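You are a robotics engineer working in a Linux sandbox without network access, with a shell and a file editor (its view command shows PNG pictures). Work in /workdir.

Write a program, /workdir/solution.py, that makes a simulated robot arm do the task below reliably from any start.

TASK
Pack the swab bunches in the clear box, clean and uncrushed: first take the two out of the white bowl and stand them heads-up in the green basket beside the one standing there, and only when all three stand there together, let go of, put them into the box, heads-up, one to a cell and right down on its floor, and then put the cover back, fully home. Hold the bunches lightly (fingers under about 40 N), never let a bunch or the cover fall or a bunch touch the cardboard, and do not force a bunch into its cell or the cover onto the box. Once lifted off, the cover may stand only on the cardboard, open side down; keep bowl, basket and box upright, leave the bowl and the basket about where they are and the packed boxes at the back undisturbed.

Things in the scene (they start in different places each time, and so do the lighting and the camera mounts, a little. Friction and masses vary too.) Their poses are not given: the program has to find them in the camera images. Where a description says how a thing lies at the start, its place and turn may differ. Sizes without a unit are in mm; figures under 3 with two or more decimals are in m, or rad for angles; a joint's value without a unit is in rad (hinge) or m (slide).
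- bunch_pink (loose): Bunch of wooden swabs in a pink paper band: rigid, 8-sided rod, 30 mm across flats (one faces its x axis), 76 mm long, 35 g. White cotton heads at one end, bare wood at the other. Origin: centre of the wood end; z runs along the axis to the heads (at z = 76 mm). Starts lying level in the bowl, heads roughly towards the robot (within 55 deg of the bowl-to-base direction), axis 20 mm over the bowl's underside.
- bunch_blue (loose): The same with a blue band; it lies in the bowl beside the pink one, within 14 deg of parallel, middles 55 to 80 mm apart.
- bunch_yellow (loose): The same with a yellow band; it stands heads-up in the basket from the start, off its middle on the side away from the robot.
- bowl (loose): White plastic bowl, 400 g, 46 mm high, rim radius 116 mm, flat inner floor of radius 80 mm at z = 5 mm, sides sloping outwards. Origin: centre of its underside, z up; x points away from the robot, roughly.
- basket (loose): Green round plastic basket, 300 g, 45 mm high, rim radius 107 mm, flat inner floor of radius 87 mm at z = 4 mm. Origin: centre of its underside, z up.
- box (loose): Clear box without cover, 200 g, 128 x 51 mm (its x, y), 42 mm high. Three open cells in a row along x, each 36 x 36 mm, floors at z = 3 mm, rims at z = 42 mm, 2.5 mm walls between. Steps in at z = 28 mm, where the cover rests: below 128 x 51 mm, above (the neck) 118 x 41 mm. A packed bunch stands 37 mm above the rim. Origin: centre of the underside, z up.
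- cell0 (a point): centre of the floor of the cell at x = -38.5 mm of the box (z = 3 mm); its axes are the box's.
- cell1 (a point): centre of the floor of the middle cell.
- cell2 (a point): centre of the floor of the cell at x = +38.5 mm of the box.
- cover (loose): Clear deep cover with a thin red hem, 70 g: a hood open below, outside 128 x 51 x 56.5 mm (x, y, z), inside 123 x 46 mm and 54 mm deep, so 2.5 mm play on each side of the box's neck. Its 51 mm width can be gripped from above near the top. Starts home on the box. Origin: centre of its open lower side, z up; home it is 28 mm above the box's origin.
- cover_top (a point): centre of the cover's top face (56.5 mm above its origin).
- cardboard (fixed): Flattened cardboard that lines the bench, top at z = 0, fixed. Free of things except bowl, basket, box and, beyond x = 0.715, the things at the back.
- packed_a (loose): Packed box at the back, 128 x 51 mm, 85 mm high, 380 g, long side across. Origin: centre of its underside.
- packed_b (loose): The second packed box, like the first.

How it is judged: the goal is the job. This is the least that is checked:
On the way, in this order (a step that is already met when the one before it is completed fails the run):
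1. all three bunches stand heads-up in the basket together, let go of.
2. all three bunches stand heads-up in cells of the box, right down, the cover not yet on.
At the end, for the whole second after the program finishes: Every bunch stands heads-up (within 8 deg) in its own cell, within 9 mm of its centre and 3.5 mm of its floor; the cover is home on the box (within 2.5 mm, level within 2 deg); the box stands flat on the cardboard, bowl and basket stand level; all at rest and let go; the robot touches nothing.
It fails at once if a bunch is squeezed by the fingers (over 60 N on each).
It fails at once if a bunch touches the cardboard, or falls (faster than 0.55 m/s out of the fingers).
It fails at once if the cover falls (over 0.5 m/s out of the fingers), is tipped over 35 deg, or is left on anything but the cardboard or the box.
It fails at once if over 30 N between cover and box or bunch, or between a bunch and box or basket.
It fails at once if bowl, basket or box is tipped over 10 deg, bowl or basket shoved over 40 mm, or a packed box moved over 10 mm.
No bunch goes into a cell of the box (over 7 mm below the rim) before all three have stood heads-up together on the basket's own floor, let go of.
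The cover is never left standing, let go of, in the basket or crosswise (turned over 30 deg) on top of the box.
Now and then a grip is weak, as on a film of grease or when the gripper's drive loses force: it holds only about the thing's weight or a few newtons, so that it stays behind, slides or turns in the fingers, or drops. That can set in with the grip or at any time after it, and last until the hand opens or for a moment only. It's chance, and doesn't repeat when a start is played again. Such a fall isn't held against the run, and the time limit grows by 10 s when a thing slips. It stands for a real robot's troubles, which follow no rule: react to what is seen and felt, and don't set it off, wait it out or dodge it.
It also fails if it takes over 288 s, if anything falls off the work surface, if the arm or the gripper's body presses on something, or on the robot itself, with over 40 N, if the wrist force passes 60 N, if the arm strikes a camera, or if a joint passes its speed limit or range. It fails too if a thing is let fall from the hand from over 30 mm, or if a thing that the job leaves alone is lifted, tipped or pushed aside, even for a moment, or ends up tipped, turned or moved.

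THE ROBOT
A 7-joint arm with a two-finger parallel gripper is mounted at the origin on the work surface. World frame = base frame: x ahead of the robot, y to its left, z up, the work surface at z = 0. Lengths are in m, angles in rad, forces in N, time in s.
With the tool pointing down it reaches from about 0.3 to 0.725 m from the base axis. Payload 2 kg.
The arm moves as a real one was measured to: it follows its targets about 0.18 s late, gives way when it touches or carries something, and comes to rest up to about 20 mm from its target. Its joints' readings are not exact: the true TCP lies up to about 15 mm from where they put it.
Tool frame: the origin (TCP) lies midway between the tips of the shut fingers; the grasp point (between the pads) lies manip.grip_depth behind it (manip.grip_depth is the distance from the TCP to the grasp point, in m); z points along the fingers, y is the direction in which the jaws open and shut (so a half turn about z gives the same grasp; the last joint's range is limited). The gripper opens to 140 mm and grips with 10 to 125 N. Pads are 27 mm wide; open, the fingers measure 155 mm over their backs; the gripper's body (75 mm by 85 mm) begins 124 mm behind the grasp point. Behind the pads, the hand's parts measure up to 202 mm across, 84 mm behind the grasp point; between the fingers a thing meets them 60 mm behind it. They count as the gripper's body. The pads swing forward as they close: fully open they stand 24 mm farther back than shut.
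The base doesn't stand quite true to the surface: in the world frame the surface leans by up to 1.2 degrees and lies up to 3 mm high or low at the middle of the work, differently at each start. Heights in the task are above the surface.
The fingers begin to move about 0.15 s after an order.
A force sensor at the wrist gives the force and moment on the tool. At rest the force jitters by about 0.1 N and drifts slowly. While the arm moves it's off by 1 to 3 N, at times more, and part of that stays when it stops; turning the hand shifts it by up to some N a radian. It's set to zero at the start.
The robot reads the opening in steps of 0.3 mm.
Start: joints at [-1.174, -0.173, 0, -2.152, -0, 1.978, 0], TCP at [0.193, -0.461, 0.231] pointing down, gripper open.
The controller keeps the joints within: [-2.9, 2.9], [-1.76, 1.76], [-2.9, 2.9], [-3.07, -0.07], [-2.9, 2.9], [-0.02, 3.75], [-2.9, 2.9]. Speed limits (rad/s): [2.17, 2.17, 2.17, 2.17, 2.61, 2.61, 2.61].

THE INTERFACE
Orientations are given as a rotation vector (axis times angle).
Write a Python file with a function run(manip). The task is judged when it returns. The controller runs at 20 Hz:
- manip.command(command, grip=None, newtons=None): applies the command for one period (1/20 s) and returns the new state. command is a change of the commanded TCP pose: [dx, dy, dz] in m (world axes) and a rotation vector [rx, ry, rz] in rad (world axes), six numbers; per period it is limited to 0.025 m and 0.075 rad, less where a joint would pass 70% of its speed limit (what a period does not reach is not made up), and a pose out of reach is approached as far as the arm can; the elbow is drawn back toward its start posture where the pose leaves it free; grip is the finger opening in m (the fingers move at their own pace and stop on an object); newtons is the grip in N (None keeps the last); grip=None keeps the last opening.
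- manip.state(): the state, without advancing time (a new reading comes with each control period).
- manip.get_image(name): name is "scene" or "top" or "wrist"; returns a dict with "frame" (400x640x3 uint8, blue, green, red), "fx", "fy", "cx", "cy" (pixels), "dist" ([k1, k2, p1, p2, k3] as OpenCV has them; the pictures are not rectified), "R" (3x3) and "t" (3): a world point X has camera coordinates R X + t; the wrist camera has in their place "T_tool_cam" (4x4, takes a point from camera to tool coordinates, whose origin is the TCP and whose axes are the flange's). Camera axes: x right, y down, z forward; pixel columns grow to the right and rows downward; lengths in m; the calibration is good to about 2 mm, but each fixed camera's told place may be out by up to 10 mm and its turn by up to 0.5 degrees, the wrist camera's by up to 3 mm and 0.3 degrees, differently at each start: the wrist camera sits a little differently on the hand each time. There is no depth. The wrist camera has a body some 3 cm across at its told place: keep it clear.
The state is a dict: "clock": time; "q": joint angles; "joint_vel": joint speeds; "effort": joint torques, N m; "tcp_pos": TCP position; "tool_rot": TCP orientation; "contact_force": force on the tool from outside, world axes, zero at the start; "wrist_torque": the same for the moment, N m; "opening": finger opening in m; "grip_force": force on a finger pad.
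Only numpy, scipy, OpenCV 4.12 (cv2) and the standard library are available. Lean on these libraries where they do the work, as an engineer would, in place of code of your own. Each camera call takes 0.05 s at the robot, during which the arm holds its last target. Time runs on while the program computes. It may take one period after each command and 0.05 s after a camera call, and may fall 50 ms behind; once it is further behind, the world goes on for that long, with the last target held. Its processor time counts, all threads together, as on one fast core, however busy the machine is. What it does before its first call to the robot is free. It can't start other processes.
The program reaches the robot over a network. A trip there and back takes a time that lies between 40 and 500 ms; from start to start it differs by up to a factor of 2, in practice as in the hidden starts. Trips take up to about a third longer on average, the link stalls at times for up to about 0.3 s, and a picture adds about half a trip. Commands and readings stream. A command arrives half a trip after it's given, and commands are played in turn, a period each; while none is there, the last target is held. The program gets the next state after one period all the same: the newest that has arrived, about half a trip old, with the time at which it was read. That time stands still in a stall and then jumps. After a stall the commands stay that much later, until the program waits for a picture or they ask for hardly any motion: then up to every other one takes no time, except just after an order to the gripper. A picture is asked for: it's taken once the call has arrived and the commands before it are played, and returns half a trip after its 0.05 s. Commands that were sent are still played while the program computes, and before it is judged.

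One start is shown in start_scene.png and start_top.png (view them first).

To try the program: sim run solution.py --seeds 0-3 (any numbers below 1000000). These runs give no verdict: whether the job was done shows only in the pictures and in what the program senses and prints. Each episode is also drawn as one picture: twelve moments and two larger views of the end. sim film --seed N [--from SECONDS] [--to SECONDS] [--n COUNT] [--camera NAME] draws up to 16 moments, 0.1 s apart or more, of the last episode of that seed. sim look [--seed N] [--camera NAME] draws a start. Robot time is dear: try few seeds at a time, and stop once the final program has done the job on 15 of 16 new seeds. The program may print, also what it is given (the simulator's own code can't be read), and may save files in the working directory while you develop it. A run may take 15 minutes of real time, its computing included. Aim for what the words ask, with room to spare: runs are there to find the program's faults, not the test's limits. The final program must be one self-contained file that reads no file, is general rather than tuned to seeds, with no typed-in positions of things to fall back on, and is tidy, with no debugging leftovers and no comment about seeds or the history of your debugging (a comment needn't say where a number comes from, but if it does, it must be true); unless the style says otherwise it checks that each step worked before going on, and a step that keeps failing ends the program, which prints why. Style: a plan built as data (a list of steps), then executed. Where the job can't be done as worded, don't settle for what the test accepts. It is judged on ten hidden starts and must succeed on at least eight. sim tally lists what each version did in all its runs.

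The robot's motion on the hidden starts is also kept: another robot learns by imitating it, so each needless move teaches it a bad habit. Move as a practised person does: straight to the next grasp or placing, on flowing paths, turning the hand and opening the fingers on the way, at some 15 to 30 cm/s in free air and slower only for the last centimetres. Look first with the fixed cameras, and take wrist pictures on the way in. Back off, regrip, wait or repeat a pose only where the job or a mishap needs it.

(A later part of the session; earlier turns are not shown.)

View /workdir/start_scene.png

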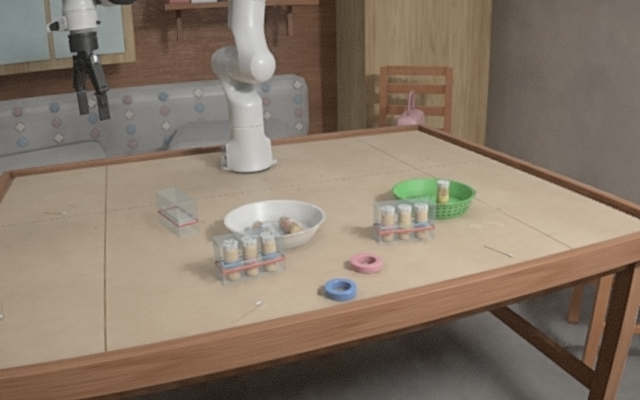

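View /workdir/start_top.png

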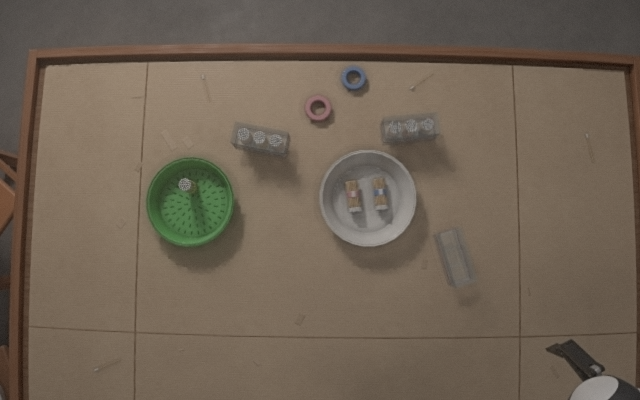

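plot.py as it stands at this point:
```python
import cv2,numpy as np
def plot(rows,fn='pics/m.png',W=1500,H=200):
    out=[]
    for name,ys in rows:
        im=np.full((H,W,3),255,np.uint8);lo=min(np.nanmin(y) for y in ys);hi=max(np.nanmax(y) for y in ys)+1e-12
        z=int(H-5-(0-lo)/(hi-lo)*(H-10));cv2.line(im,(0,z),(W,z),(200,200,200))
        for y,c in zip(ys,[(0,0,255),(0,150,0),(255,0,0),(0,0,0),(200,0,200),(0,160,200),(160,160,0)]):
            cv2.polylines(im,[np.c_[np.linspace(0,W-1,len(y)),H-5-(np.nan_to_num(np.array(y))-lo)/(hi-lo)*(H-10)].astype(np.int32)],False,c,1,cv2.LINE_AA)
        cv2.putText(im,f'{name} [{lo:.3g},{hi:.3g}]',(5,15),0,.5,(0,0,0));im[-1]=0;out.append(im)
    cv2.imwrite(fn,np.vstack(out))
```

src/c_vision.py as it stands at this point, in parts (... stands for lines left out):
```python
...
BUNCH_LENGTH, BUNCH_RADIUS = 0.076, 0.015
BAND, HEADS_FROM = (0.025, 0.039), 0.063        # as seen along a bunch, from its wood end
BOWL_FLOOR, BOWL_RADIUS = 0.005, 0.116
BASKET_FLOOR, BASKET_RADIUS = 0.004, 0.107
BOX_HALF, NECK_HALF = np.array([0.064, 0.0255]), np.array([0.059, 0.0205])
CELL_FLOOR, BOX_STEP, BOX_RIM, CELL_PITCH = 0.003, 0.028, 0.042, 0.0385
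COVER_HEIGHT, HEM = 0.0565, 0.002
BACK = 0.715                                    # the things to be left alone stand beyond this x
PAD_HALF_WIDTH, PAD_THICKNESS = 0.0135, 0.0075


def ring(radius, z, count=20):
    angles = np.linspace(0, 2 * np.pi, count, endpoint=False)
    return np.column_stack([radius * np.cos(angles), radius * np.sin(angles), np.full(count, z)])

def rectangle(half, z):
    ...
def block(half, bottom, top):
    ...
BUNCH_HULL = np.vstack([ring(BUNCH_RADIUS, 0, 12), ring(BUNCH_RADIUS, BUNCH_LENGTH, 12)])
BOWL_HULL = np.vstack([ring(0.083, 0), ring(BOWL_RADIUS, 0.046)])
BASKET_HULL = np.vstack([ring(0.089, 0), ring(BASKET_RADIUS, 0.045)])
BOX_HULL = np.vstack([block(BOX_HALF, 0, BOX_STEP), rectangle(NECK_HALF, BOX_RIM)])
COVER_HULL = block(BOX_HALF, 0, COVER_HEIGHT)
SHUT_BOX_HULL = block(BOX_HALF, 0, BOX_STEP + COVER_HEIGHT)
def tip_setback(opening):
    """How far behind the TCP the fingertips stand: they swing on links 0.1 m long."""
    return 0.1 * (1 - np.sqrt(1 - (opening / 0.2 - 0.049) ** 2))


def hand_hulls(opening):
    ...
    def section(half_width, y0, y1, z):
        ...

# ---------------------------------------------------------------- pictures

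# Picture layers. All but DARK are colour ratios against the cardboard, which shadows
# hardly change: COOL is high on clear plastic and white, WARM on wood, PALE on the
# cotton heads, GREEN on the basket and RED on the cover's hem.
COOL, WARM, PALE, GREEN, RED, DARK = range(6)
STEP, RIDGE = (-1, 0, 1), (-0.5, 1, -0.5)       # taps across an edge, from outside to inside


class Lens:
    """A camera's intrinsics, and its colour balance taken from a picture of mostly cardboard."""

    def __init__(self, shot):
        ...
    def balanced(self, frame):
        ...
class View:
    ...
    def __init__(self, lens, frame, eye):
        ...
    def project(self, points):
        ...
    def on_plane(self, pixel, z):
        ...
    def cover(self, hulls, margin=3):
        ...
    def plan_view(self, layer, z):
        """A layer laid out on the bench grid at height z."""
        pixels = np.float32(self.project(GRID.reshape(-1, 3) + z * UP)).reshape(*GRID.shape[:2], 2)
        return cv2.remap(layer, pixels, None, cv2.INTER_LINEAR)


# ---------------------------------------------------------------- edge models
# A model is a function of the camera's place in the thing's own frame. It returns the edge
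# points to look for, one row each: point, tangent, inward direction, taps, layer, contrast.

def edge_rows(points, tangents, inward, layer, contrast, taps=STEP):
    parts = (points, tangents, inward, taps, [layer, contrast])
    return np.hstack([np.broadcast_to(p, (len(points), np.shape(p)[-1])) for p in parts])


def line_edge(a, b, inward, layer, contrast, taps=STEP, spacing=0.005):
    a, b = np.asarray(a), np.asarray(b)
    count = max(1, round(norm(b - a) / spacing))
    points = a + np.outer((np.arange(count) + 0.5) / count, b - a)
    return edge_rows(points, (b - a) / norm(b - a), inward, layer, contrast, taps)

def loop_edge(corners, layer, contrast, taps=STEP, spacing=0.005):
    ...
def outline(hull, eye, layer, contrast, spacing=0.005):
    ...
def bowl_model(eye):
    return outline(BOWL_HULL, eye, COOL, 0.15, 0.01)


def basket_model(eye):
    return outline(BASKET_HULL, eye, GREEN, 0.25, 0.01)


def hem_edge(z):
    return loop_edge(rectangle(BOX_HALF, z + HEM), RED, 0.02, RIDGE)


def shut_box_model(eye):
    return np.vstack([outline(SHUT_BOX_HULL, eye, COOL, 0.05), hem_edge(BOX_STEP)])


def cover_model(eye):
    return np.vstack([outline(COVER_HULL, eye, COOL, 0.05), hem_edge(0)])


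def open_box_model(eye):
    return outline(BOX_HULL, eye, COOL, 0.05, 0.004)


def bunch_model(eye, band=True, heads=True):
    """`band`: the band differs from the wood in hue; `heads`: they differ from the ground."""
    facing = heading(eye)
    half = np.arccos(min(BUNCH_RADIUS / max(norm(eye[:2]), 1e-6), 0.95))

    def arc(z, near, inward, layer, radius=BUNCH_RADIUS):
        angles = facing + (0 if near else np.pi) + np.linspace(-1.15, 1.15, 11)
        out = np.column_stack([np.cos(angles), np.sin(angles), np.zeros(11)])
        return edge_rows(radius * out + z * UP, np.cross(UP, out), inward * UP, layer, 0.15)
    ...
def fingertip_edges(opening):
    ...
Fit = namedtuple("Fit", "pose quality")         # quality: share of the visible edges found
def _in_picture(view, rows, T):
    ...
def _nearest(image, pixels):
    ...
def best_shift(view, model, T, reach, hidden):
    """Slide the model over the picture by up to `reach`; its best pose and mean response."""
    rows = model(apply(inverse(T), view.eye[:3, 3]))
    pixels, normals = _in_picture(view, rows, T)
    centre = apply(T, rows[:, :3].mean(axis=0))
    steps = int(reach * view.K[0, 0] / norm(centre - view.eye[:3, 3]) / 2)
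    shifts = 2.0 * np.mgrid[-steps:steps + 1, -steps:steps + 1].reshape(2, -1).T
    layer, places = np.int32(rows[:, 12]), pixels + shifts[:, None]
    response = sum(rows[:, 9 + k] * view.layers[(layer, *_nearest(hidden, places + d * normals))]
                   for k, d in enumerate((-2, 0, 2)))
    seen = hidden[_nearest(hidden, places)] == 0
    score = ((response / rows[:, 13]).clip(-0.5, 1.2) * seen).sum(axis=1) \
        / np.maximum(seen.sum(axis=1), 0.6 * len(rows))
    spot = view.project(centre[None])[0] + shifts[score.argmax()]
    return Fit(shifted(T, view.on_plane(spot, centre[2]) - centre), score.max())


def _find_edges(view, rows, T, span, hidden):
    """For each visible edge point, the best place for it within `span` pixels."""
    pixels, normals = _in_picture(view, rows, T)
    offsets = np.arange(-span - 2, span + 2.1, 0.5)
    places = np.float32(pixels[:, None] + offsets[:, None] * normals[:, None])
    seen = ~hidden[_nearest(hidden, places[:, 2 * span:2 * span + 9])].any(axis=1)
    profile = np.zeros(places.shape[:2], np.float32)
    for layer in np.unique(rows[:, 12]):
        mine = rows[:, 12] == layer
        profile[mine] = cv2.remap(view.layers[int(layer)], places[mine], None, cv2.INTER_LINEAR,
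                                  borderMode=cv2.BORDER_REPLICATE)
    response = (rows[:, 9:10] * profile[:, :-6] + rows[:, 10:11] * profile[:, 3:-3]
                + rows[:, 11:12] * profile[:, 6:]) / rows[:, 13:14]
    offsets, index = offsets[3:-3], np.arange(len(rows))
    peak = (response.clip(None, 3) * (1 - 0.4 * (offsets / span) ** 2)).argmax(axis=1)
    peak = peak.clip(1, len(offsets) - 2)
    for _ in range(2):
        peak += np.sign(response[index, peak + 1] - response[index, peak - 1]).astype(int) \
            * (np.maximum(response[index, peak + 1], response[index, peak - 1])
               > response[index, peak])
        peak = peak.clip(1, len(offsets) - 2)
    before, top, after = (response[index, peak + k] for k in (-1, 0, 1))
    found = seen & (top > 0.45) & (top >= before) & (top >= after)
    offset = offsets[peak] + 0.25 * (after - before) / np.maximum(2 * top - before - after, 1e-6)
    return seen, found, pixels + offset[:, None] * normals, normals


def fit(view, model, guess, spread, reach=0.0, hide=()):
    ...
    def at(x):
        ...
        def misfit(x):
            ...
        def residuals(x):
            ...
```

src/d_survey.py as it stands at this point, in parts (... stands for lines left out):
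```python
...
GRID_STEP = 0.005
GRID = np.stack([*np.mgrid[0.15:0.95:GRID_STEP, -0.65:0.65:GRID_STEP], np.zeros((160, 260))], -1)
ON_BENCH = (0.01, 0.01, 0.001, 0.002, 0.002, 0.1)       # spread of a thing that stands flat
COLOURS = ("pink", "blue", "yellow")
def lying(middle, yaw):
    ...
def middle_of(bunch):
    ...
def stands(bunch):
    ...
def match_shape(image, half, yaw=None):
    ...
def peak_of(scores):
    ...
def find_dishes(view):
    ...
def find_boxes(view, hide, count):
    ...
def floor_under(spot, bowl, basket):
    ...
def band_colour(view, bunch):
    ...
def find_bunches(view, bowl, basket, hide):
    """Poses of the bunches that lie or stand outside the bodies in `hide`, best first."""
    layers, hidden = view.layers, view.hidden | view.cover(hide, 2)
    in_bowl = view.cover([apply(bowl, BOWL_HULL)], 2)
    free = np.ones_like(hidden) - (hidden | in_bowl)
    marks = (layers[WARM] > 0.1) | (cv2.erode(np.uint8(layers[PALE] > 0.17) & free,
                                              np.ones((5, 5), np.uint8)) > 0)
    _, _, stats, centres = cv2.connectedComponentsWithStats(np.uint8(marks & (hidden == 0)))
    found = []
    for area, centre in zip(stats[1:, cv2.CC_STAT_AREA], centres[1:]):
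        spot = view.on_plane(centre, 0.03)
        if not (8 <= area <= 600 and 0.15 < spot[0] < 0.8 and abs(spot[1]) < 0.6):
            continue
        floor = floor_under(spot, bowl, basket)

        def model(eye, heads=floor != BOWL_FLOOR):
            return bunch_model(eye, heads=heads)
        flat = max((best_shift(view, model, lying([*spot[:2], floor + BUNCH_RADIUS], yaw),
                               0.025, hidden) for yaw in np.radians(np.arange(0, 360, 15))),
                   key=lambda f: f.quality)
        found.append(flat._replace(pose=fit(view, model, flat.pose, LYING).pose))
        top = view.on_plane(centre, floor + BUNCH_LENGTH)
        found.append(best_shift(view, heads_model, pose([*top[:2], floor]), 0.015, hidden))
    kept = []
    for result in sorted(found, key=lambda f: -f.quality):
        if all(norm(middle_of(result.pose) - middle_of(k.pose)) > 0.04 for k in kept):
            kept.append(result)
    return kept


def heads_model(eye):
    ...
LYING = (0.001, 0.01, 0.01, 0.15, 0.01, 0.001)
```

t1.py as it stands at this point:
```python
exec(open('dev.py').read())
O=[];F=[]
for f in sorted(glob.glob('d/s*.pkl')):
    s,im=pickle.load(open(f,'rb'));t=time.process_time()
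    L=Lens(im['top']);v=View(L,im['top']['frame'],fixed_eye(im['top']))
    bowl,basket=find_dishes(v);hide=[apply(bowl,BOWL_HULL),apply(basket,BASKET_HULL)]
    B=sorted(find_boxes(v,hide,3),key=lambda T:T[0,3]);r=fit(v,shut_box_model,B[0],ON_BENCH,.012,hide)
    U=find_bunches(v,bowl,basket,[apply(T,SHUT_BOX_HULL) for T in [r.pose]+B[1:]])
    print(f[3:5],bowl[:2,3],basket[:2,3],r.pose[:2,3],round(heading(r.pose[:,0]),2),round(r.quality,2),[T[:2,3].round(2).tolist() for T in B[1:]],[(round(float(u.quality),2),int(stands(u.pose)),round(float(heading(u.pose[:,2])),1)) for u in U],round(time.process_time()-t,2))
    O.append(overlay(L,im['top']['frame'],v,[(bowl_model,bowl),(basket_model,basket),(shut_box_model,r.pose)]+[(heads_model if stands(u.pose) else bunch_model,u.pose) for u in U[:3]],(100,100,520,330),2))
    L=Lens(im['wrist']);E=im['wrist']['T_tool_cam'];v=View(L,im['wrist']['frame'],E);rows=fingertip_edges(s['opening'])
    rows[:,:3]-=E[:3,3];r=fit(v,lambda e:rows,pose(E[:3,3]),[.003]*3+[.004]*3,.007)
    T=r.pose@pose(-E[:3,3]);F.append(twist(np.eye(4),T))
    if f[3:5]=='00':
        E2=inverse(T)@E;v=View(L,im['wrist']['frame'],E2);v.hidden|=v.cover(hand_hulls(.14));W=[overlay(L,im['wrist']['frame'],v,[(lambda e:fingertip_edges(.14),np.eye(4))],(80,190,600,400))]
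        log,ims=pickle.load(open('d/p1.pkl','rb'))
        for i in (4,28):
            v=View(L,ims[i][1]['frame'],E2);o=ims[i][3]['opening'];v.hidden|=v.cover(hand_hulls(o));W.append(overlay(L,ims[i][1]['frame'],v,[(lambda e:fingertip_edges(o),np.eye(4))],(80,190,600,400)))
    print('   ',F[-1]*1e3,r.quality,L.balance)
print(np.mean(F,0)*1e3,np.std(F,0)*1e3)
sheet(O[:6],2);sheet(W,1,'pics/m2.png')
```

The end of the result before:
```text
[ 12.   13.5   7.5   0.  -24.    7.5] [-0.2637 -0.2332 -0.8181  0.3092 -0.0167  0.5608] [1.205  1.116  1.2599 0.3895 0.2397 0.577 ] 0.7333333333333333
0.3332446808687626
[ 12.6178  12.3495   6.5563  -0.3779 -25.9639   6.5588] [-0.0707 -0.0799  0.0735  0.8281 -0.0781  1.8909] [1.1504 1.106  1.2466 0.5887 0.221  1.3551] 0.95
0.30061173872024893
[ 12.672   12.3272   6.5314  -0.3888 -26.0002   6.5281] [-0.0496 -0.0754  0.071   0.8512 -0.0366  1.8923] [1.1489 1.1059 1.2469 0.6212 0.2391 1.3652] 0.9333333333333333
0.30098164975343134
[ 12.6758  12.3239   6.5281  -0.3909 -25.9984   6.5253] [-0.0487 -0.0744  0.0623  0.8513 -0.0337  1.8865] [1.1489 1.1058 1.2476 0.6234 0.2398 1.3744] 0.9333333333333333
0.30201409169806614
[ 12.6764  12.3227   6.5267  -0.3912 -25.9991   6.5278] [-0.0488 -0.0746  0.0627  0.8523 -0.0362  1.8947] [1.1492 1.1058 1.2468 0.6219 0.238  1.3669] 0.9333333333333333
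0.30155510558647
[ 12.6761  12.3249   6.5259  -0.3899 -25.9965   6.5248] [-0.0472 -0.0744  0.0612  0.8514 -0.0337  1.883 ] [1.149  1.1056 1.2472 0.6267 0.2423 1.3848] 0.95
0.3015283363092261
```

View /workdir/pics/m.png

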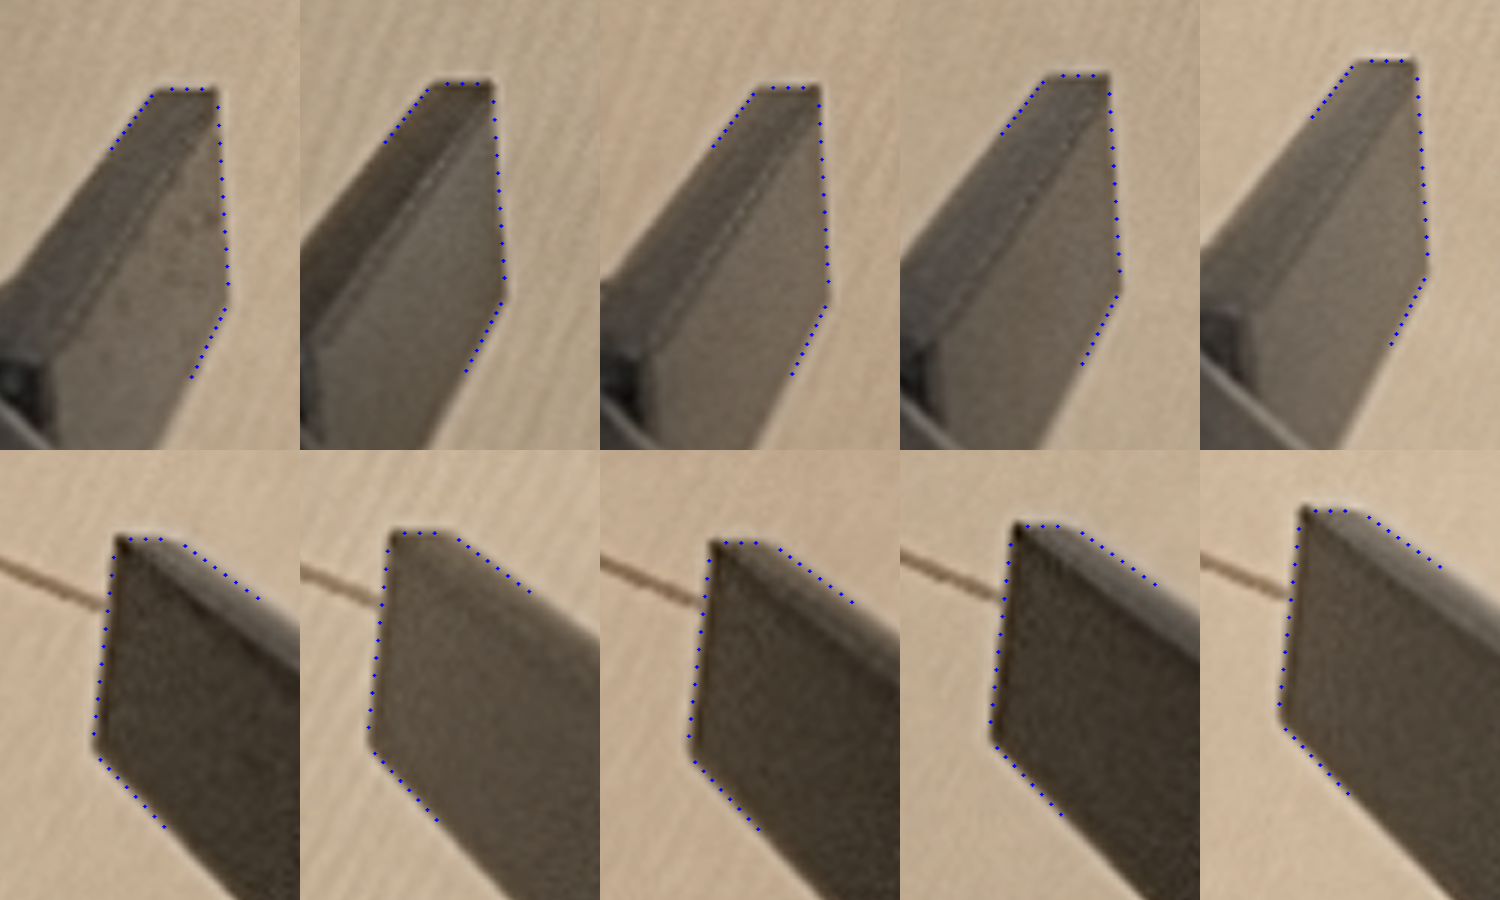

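```bash
cd /workdir; python3 - <<'E'
s=open('src/c_vision.py').read()
s=s.replace("PAD_HALF_WIDTH, PAD_THICKNESS = 0.0135, 0.0075","PAD_HALF_WIDTH, PAD_THICKNESS = 0.0125, 0.0065          # as they show in the wrist picture").replace("return 0.1 * (1 - np.sqrt","return 0.001 + 0.1 * (1 - np.sqrt")
s=s.replace("def hem_edge(z):",'''def hem_edge(z):''')
s+='''def wrist_mount(lens, shot, opening):
    """The wrist camera's pose on the hand, corrected by where it sees the fingertips."""
    told = np.array(shot["T_tool_cam"])
    rows = fingertip_edges(opening)
    rows[:, :3] -= told[:3, 3]
    result = fit(View(lens, shot["frame"], told), lambda eye: rows, pose(told[:3, 3]),
                 (0.002,) * 3 + (0.002,) * 3, 0.006)
    return pose(told[:3, 3]) @ inverse(result.pose) @ told if result.quality > 0.6 else told


'''
open('src/c_vision.py','w').write(s)
s=open('src/d_survey.py').read()
s=s.replace("(layers[WARM] > 0.1) |","(layers[WARM] > 0.08) | (cv2.erode(in_bowl, np.ones((13, 13), np.uint8)) & (layers[WARM] > -0.05)) |")
open('src/d_survey.py','w').write(s)
E
sed -i '/L=Lens(im\[.wrist.\])/,/print(.   .,F/d; /np.mean(F/d; s/;sheet(W.*//' t1.py; python3 t1.py | cut -c85-
cat > t3.py <<'E'
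exec(open('dev.py').read())
s,im=pickle.load(open('d/s00.pkl','rb'));L=Lens(im['wrist']);E=wrist_mount(L,im['wrist'],.14)
I=pickle.load(open('d/p2.pkl','rb'))[1];I=[(a,b) for a,b,_ in I[:6]+I[12:]];I+=[(x[1],x[3]) for x in pickle.load(open('d/p1.pkl','rb'))[1][3:7]];O=[]
for sh,st in I:
    t=time.process_time();H=pose(st['tcp_pos'],st['tool_rot']);v=View(L,sh['frame'],H@E);v.hidden|=v.cover([apply(H,h) for h in hand_hulls(st['opening'])])
    r=fit(v,shut_box_model,upright([.4789,-.2337,0],0),(.01,.01,.01,.02,.02,.1),.03);print(twist(np.eye(4),r.pose)*1e3,round(r.quality,2),time.process_time()-t)
    O.append(overlay(L,sh['frame'],v,[(shut_box_model,r.pose)],(240,130,440,340),4))
sheet([O[0],O[6],O[7],O[8]],2,'pics/m2.png')
E
python3 t3.py
```

View /workdir/pics/m2.png

```text
8, -0.21]] [(1.13, 1, 0.0), (1.1, 0, -0.0), (0.96, 0, -3.1), (0.48, 1, 0.0), (0.21, 0, -0.8)] 0.36
 -0.18]] [(1.13, 0, -3.1), (1.12, 1, 0.0), (0.98, 0, -3.0), (0.45, 1, 0.0), (0.24, 0, 0.2)] 0.39
, -0.18]] [(1.16, 1, 0.0), (1.1, 0, -3.1), (0.85, 0, 0.0), (0.44, 1, 0.0), (0.17, 0, 2.4)] 0.31
 -0.2]] [(1.07, 0, -3.0), (1.05, 1, 0.0), (0.93, 0, 0.2), (0.35, 1, 0.0), (0.16, 0, 0.3)] 0.29
, -0.2]] [(1.16, 1, 0.0), (1.1, 0, 2.9), (0.93, 0, 2.8), (0.37, 1, 0.0), (0.25, 0, -2.3), (0.2, 1, 0.0)] 0.4
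77, 0.21]] [(1.14, 1, 0.0), (1.09, 0, 2.8), (0.95, 0, -0.3), (0.37, 1, 0.0)] 0.36
, 0.26]] [(1.09, 1, 0.0), (1.08, 0, -3.1), (0.93, 0, 3.1)] 0.28
, 0.19]] [(1.1, 0, 0.0), (0.98, 1, 0.0), (0.95, 0, 3.0), (0.36, 1, 0.0)] 0.31
76, -0.18]] [(1.1, 1, 0.0), (0.98, 0, 0.1), (0.81, 0, 0.0)] 0.28
 0.24]] [(1.13, 1, 0.0), (1.08, 0, -2.7), (0.95, 0, 0.3)] 0.25
 0.25]] [(1.16, 1, 0.0), (1.05, 0, 2.8), (0.91, 0, 2.9)] 0.25
, 0.2]] [(1.16, 1, 0.0), (1.05, 0, -0.1), (0.94, 0, -0.1)] 0.26
 -0.18]] [(1.15, 1, 0.0), (1.11, 0, -0.2), (0.97, 0, -0.2), (0.37, 1, 0.0), (0.19, 0, -3.0)] 0.42
 0.26]] [(1.1, 0, -0.2), (1.0, 1, 0.0), (0.91, 0, 2.9)] 0.31
 -0.16]] [(1.13, 1, 0.0), (1.08, 0, 0.4), (1.0, 0, 0.5), (0.47, 1, 0.0), (0.2, 0, -1.9), (0.19, 0, 2.3)] 0.43
, -0.2]] [(1.12, 1, 0.0), (1.05, 0, 2.6), (0.88, 0, 2.7), (0.17, 0, -2.8), (0.11, 1, 0.0)] 0.34
8, -0.22]] [(1.11, 0, -0.2), (1.05, 1, 0.0), (0.9, 0, 2.8)] 0.28
6, -0.19]] [(1.1, 1, 0.0), (1.04, 0, -3.1), (0.82, 0, -0.1)] 0.27
.78, 0.26]] [(1.15, 1, 0.0), (1.05, 0, 3.0), (0.97, 0, -0.1), (0.32, 1, 0.0)] 0.36
-0.18]] [(1.09, 0, 3.1), (0.98, 1, 0.0), (0.93, 0, 0.0)] 0.31
8, -0.26]] [(1.11, 0, -3.1), (1.11, 1, 0.0), (0.99, 0, 3.1), (0.11, 0, 2.9), (0.05, 1, 0.0)] 0.34
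, -0.15]] [(1.11, 1, 0.0), (1.06, 0, 2.8), (0.88, 0, 3.0), (0.41, 1, 0.0)] 0.36
78, 0.25]] [(1.14, 0, -0.2), (1.1, 1, 0.0), (1.0, 0, -0.2)] 0.29
, 0.27]] [(1.13, 1, 0.0), (1.05, 0, 3.1), (0.92, 0, -0.2)] 0.27
[ 479.1505 -246.2682    1.0456  -20.0537  -37.6976    9.3911] 0.59 0.03201511400000001
[ 478.8692 -247.361    -0.4817  -26.5652  -30.3419    4.429 ] 0.56 0.02669121100000016
[ 478.927  -246.403    -0.2549  -17.6775  -32.3135    8.9551] 0.59 0.027641271000000023
[ 478.883  -246.607    -0.729   -19.552   -28.3886   10.3865] 0.6 0.030991042999999996
[ 478.992  -245.4451    0.3597   -6.6139  -35.6457    6.9572] 0.58 0.02781027199999997
[ 479.0162 -246.0606    0.3659  -15.2693  -32.902     8.4583] 0.6 0.030317003000000176
[ 478.7061 -247.0247   -1.0419  -19.1592  -28.7996    4.9749] 0.56 0.027367501000000072
[ 479.79   -241.8953   -6.7065    5.8362  -17.8545   -6.1619] 0.53 0.03035805300000005
[ 480.1761 -238.5708   -6.9892   12.7552  -30.2937   -7.4508] 0.54 0.03281204500000001
[ 480.3124 -238.4545   -9.1113    5.8151  -28.1915   -5.6452] 0.53 0.03406281600000005
[ 480.0301 -238.9529   -5.8372   12.4391  -31.8806   -7.0824] 0.53 0.03183374400000005
```

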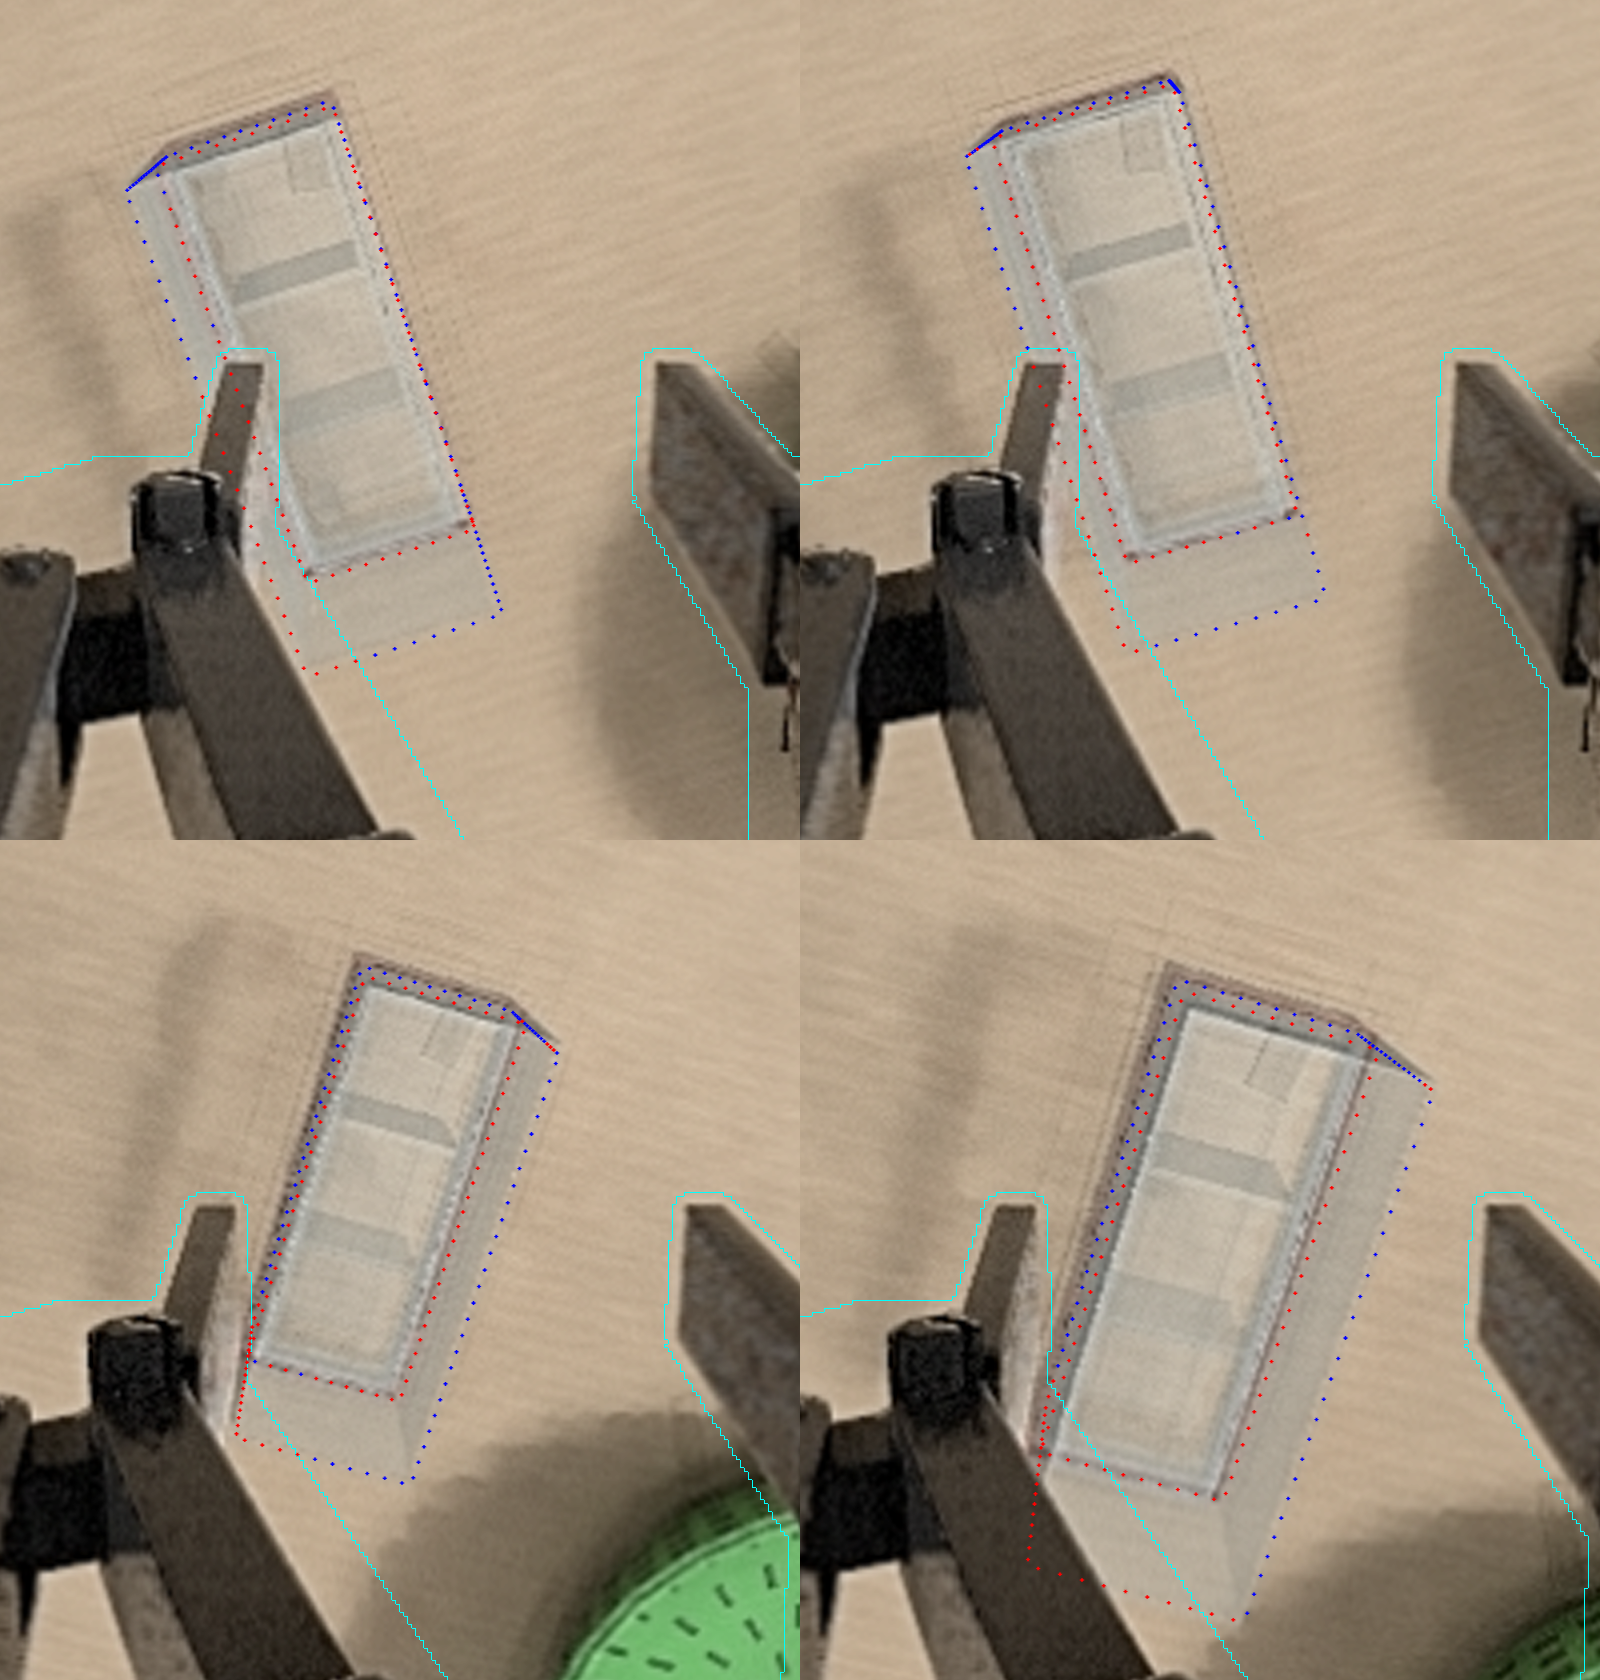

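```bash
cd /workdir; cat >> t3.py <<'E'
from plot import plot
O=[];rows=[]
for sh,st in (I[0],I[8]):
    H=pose(st['tcp_pos'],st['tool_rot']);v=View(L,sh['frame'],H@E)
    g=lambda x:cv2.cvtColor(cv2.resize(np.uint8(np.clip(x[140:330,260:420],0,255)),None,fx=3.3,fy=3.3,interpolation=cv2.INTER_CUBIC),8)
    O+=[g(v.layers[COOL]*700+30),g(v.layers[RED]*3000+60),g(-v.layers[DARK]*300-170)]
    print(v.layers[RED][220,290:380].round(3),v.layers[COOL][220,290:380].round(2))
sheet(O,3,'pics/m2.png')
E
python3 t3.py | tail -n +12
```

View /workdir/pics/m2.png

```text
[-0.     0.     0.003  0.007  0.013  0.017  0.021  0.018  0.017  0.013  0.01   0.009  0.009  0.009  0.009  0.008  0.007  0.006  0.004  0.003  0.004  0.004  0.004  0.005  0.003  0.003  0.004  0.003
  0.003  0.004  0.006  0.006  0.006  0.006  0.003  0.004  0.006  0.003  0.002  0.001  0.001  0.002  0.003  0.001  0.004  0.002  0.005  0.005  0.005  0.004  0.005  0.005  0.007  0.014  0.017  0.02
  0.018  0.012  0.007  0.004  0.004  0.005  0.002  0.001  0.001  0.001  0.     0.002  0.002  0.002  0.001  0.001  0.     0.004  0.004  0.002  0.002  0.     0.001  0.002  0.003  0.003  0.002  0.002
  0.001  0.002 -0.002 -0.002  0.002  0.004] [ 0.19  0.19  0.19  0.19  0.18  0.17  0.16  0.15  0.16  0.16  0.15  0.14  0.12  0.11  0.1   0.11  0.13  0.13  0.14  0.14  0.13  0.13  0.13  0.13  0.13  0.12  0.12  0.12  0.12  0.11  0.11  0.11  0.11
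  0.11  0.11  0.11  0.11  0.11  0.11  0.11  0.11  0.12  0.12  0.12  0.13  0.13  0.14  0.15  0.17  0.18  0.18  0.17  0.15  0.13  0.1   0.04  0.02  0.01  0.   -0.   -0.    0.01  0.   -0.    0.   -0.
 -0.01  0.    0.    0.   -0.   -0.01 -0.01 -0.   -0.01 -0.   -0.   -0.   -0.   -0.   -0.    0.    0.    0.   -0.   -0.01 -0.01 -0.01 -0.01 -0.01]
[ 0.001  0.002  0.004  0.001  0.001  0.002 -0.001  0.001  0.001  0.001 -0.001 -0.002 -0.002 -0.002 -0.002 -0.002 -0.003  0.    -0.001 -0.003 -0.002  0.004  0.009  0.016  0.025  0.029  0.031  0.026
  0.019  0.012  0.007  0.001  0.003  0.005  0.004  0.004 -0.001 -0.002  0.     0.002  0.001 -0.001 -0.     0.002 -0.001 -0.    -0.001 -0.     0.001  0.001  0.001 -0.    -0.    -0.001  0.001  0.001
 -0.001 -0.002  0.    -0.002 -0.001  0.001  0.    -0.001  0.002  0.001  0.002  0.002  0.002  0.    -0.002 -0.003 -0.003 -0.002 -0.001  0.005  0.011  0.019  0.027  0.034  0.029  0.021  0.014  0.006
  0.002  0.003  0.002  0.001  0.     0.002] [0.03 0.03 0.04 0.04 0.04 0.04 0.03 0.02 0.02 0.01 0.01 0.01 0.02 0.02 0.01 0.01 0.02 0.02 0.02 0.01 0.02 0.04 0.05 0.03 0.03 0.06 0.09 0.13 0.16 0.19 0.2  0.2  0.21 0.2  0.19 0.17 0.16 0.15 0.14
 0.14 0.14 0.14 0.14 0.13 0.14 0.13 0.13 0.13 0.13 0.13 0.13 0.13 0.13 0.13 0.13 0.13 0.13 0.13 0.14 0.14 0.14 0.14 0.15 0.15 0.15 0.16 0.16 0.15 0.15 0.16 0.16 0.17 0.19 0.2  0.22 0.22 0.21 0.19
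 0.16 0.12 0.11 0.13 0.13 0.14 0.14 0.14 0.14 0.13 0.13 0.13]
```

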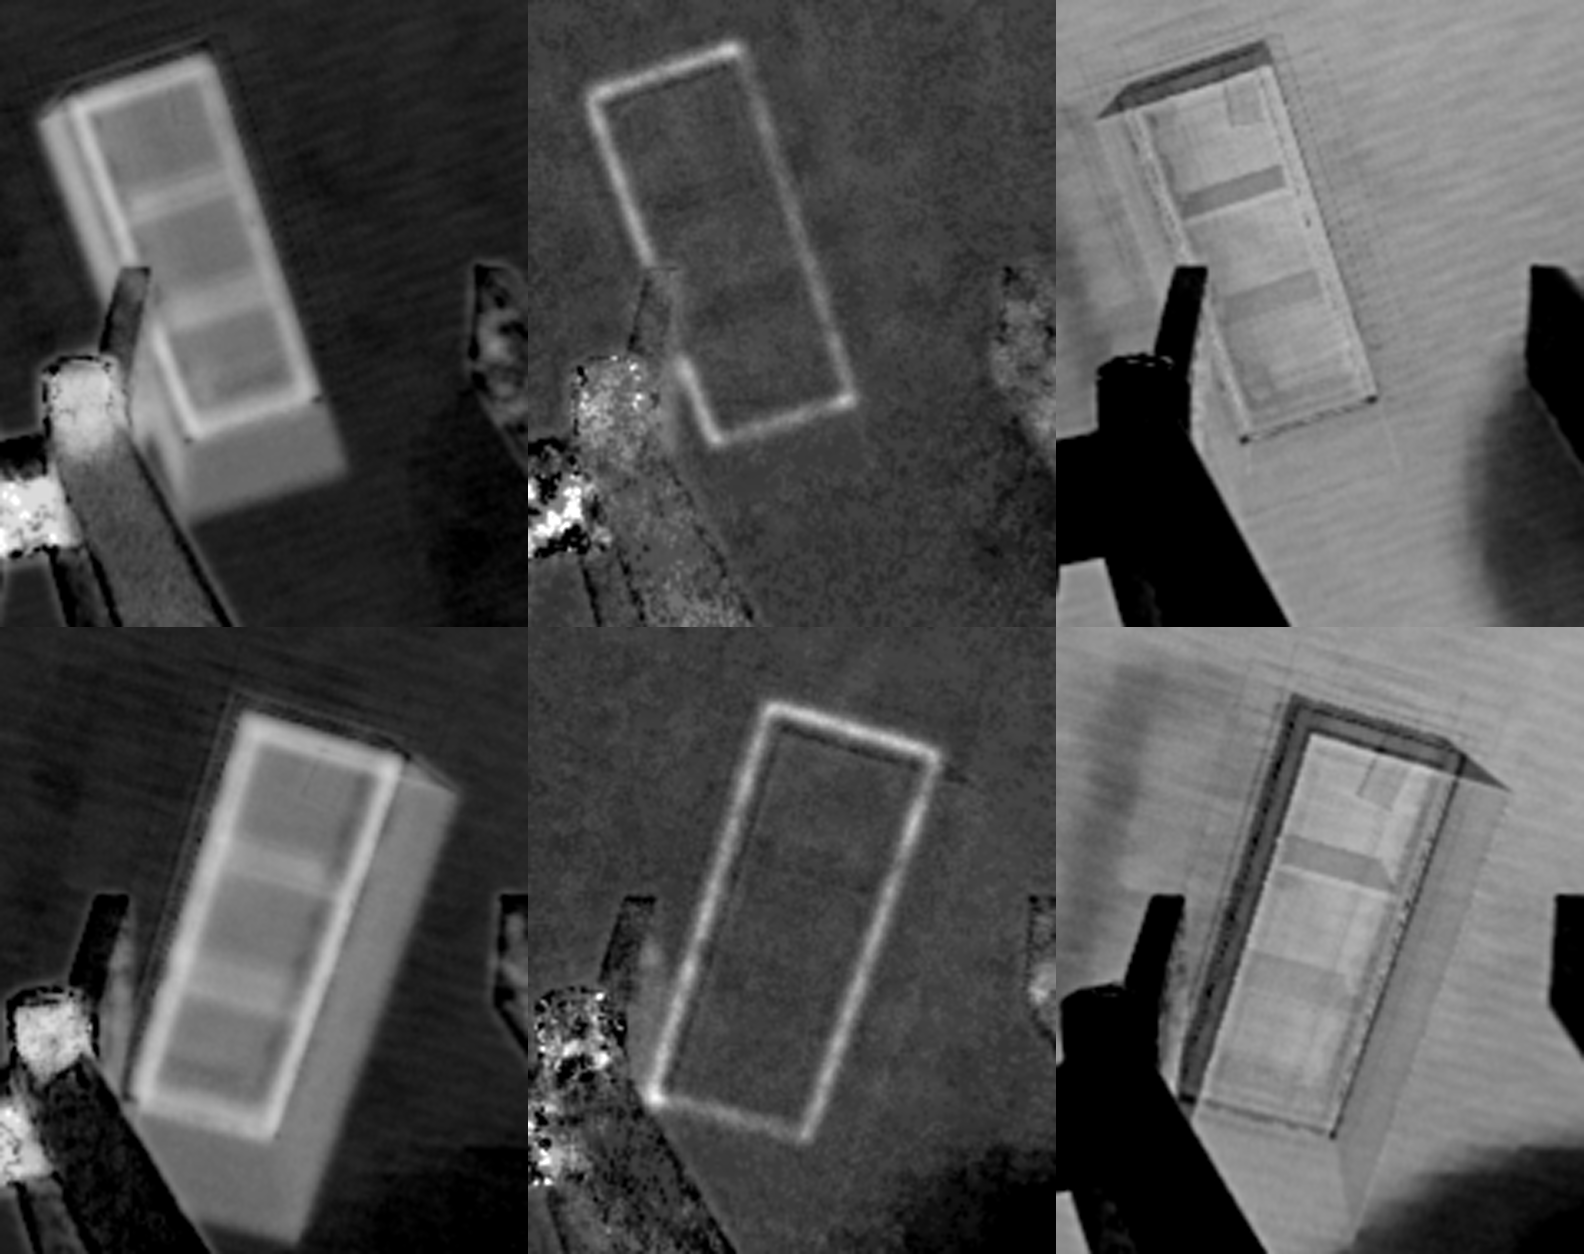

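```bash
cd /workdir; python3 - <<'E'
s=open('src/c_vision.py').read()
s=s.replace("STEP, RIDGE = (-1, 0, 1), (-0.5, 1, -0.5)       # taps across an edge, from outside to inside","STEP, RIDGE = 0, 1                              # kinds of edge")
s=s.replace("point, tangent, inward direction, taps, layer, contrast","point, tangent, inward direction, layer, contrast, kind")
s=s.replace("taps=STEP","kind=STEP").replace("parts = (points, tangents, inward, taps, [layer, contrast])","parts = (points, tangents, inward, [layer, contrast, kind])").replace("contrast, taps","contrast, kind")
s=s.replace('''def hem_edge(z):
    return loop_edge(rectangle(BOX_HALF, z + HEM), RED, 0.02, RIDGE)


def shut_box_model(eye):
    return np.vstack([outline(SHUT_BOX_HULL, eye, COOL, 0.05), hem_edge(BOX_STEP)])


def cover_model(eye):
    return np.vstack([outline(COVER_HULL, eye, COOL, 0.05), hem_edge(0)])
''','''def cover_model(eye):
    """The red hem, and the silhouette where it shows well clear of the hem."""
    hem = loop_edge(rectangle(BOX_HALF, HEM), RED, 0.014, RIDGE)
    edge = outline(COVER_HULL, eye, COOL, 0.045)
    rays = [(r[:, :3] - eye) / np.linalg.norm(r[:, :3] - eye, axis=1, keepdims=True)
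            for r in (edge, hem)]
    return np.vstack([hem, edge[(rays[0] @ rays[1].T).max(axis=1) < np.cos(0.025)]])


def shut_box_model(eye):
    return outline(SHUT_BOX_HULL, eye, COOL, 0.05)
''')
s=s.replace('''    layer, places = np.int32(rows[:, 12]), pixels + shifts[:, None]
    response = sum(rows[:, 9 + k] * view.layers[(layer, *_nearest(hidden, places + d * normals))]
                   for k, d in enumerate((-2, 0, 2)))
''','''    layer, places = np.int32(rows[:, 9]), pixels + shifts[:, None]
    ridge = rows[:, 11] == RIDGE
    tap = np.where(ridge, 3.5, 2.0)[:, None] * normals
    outside, on, inside = (view.layers[(layer, *_nearest(hidden, places + k * tap))]
                           for k in (-1, 0, 1))
    response = np.where(ridge, on - (outside + inside) / 2, inside - outside)
''').replace("(response / rows[:, 13])","(response / rows[:, 10])")
s=s.replace("np.arange(-span - 2, span + 2.1, 0.5)","np.arange(-span - 3.5, span + 3.6, 0.5)").replace("places[:, 2 * span:2 * span + 9]","places[:, 2 * span + 3:2 * span + 12]").replace("rows[:, 12]","rows[:, 9]")
s=s.replace('''    response = (rows[:, 9:10] * profile[:, :-6] + rows[:, 10:11] * profile[:, 3:-3]
                + rows[:, 11:12] * profile[:, 6:]) / rows[:, 13:14]
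    offsets, index = offsets[3:-3], np.arange(len(rows))
''','''    response = np.where(rows[:, 11:12] == RIDGE,
                        profile[:, 6:-6] - (profile[:, :-12] + profile[:, 12:]) / 2,
                        profile[:, 9:-3] - profile[:, 3:-9]) / rows[:, 10:11]
    offsets, index = offsets[6:-6], np.arange(len(rows))
''')
open('src/c_vision.py','w').write(s)
s=open('t3.py').read().split('from plot')[0].replace('shut_box_model','cover_model').replace('-.2337,0]','-.2337,0.028]')
open('t3.py','w').write(s)
E
python3 t3.py
```

View /workdir/pics/m2.png

```text
[ 475.2877 -244.8834   32.3634  -14.3276   -2.5056    0.5783] 0.96 0.03046310299999999
[ 475.2095 -245.233    31.8524  -13.7734   -9.7696   -2.234 ] 0.77 0.02192440699999998
[ 475.1962 -245.1012   31.8532  -13.2697   -6.2389    1.2889] 0.76 0.021335166000000072
[ 474.9808 -244.9914   32.3641  -12.8233   -1.8598    0.6482] 0.79 0.023938347999999943
[ 475.0718 -245.0796   31.9676  -14.3885   -0.7119   -0.0497] 0.79 0.022808367000000107
[ 475.2042 -245.0752   32.2699  -15.0654   -3.4192   -1.8454] 0.92 0.023955659000000074
[ 474.9639 -245.408    31.933   -12.668    -8.7755    0.1063] 0.78 0.019717074999999973
[ 474.428  -245.7022   31.4493  -17.3615   -2.8659   -2.4915] 0.97 0.022817177999999938
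[ 474.5424 -243.5464   31.6689  -10.9556    6.1183    1.7054] 0.98 0.025452648999999994
[ 474.6972 -243.3623   30.7873  -13.2272    5.0534    3.5302] 0.97 0.027180011000000004
[ 474.6715 -243.3798   31.115   -11.1597    9.1848    3.4485] 0.97 0.025726449999999623
```

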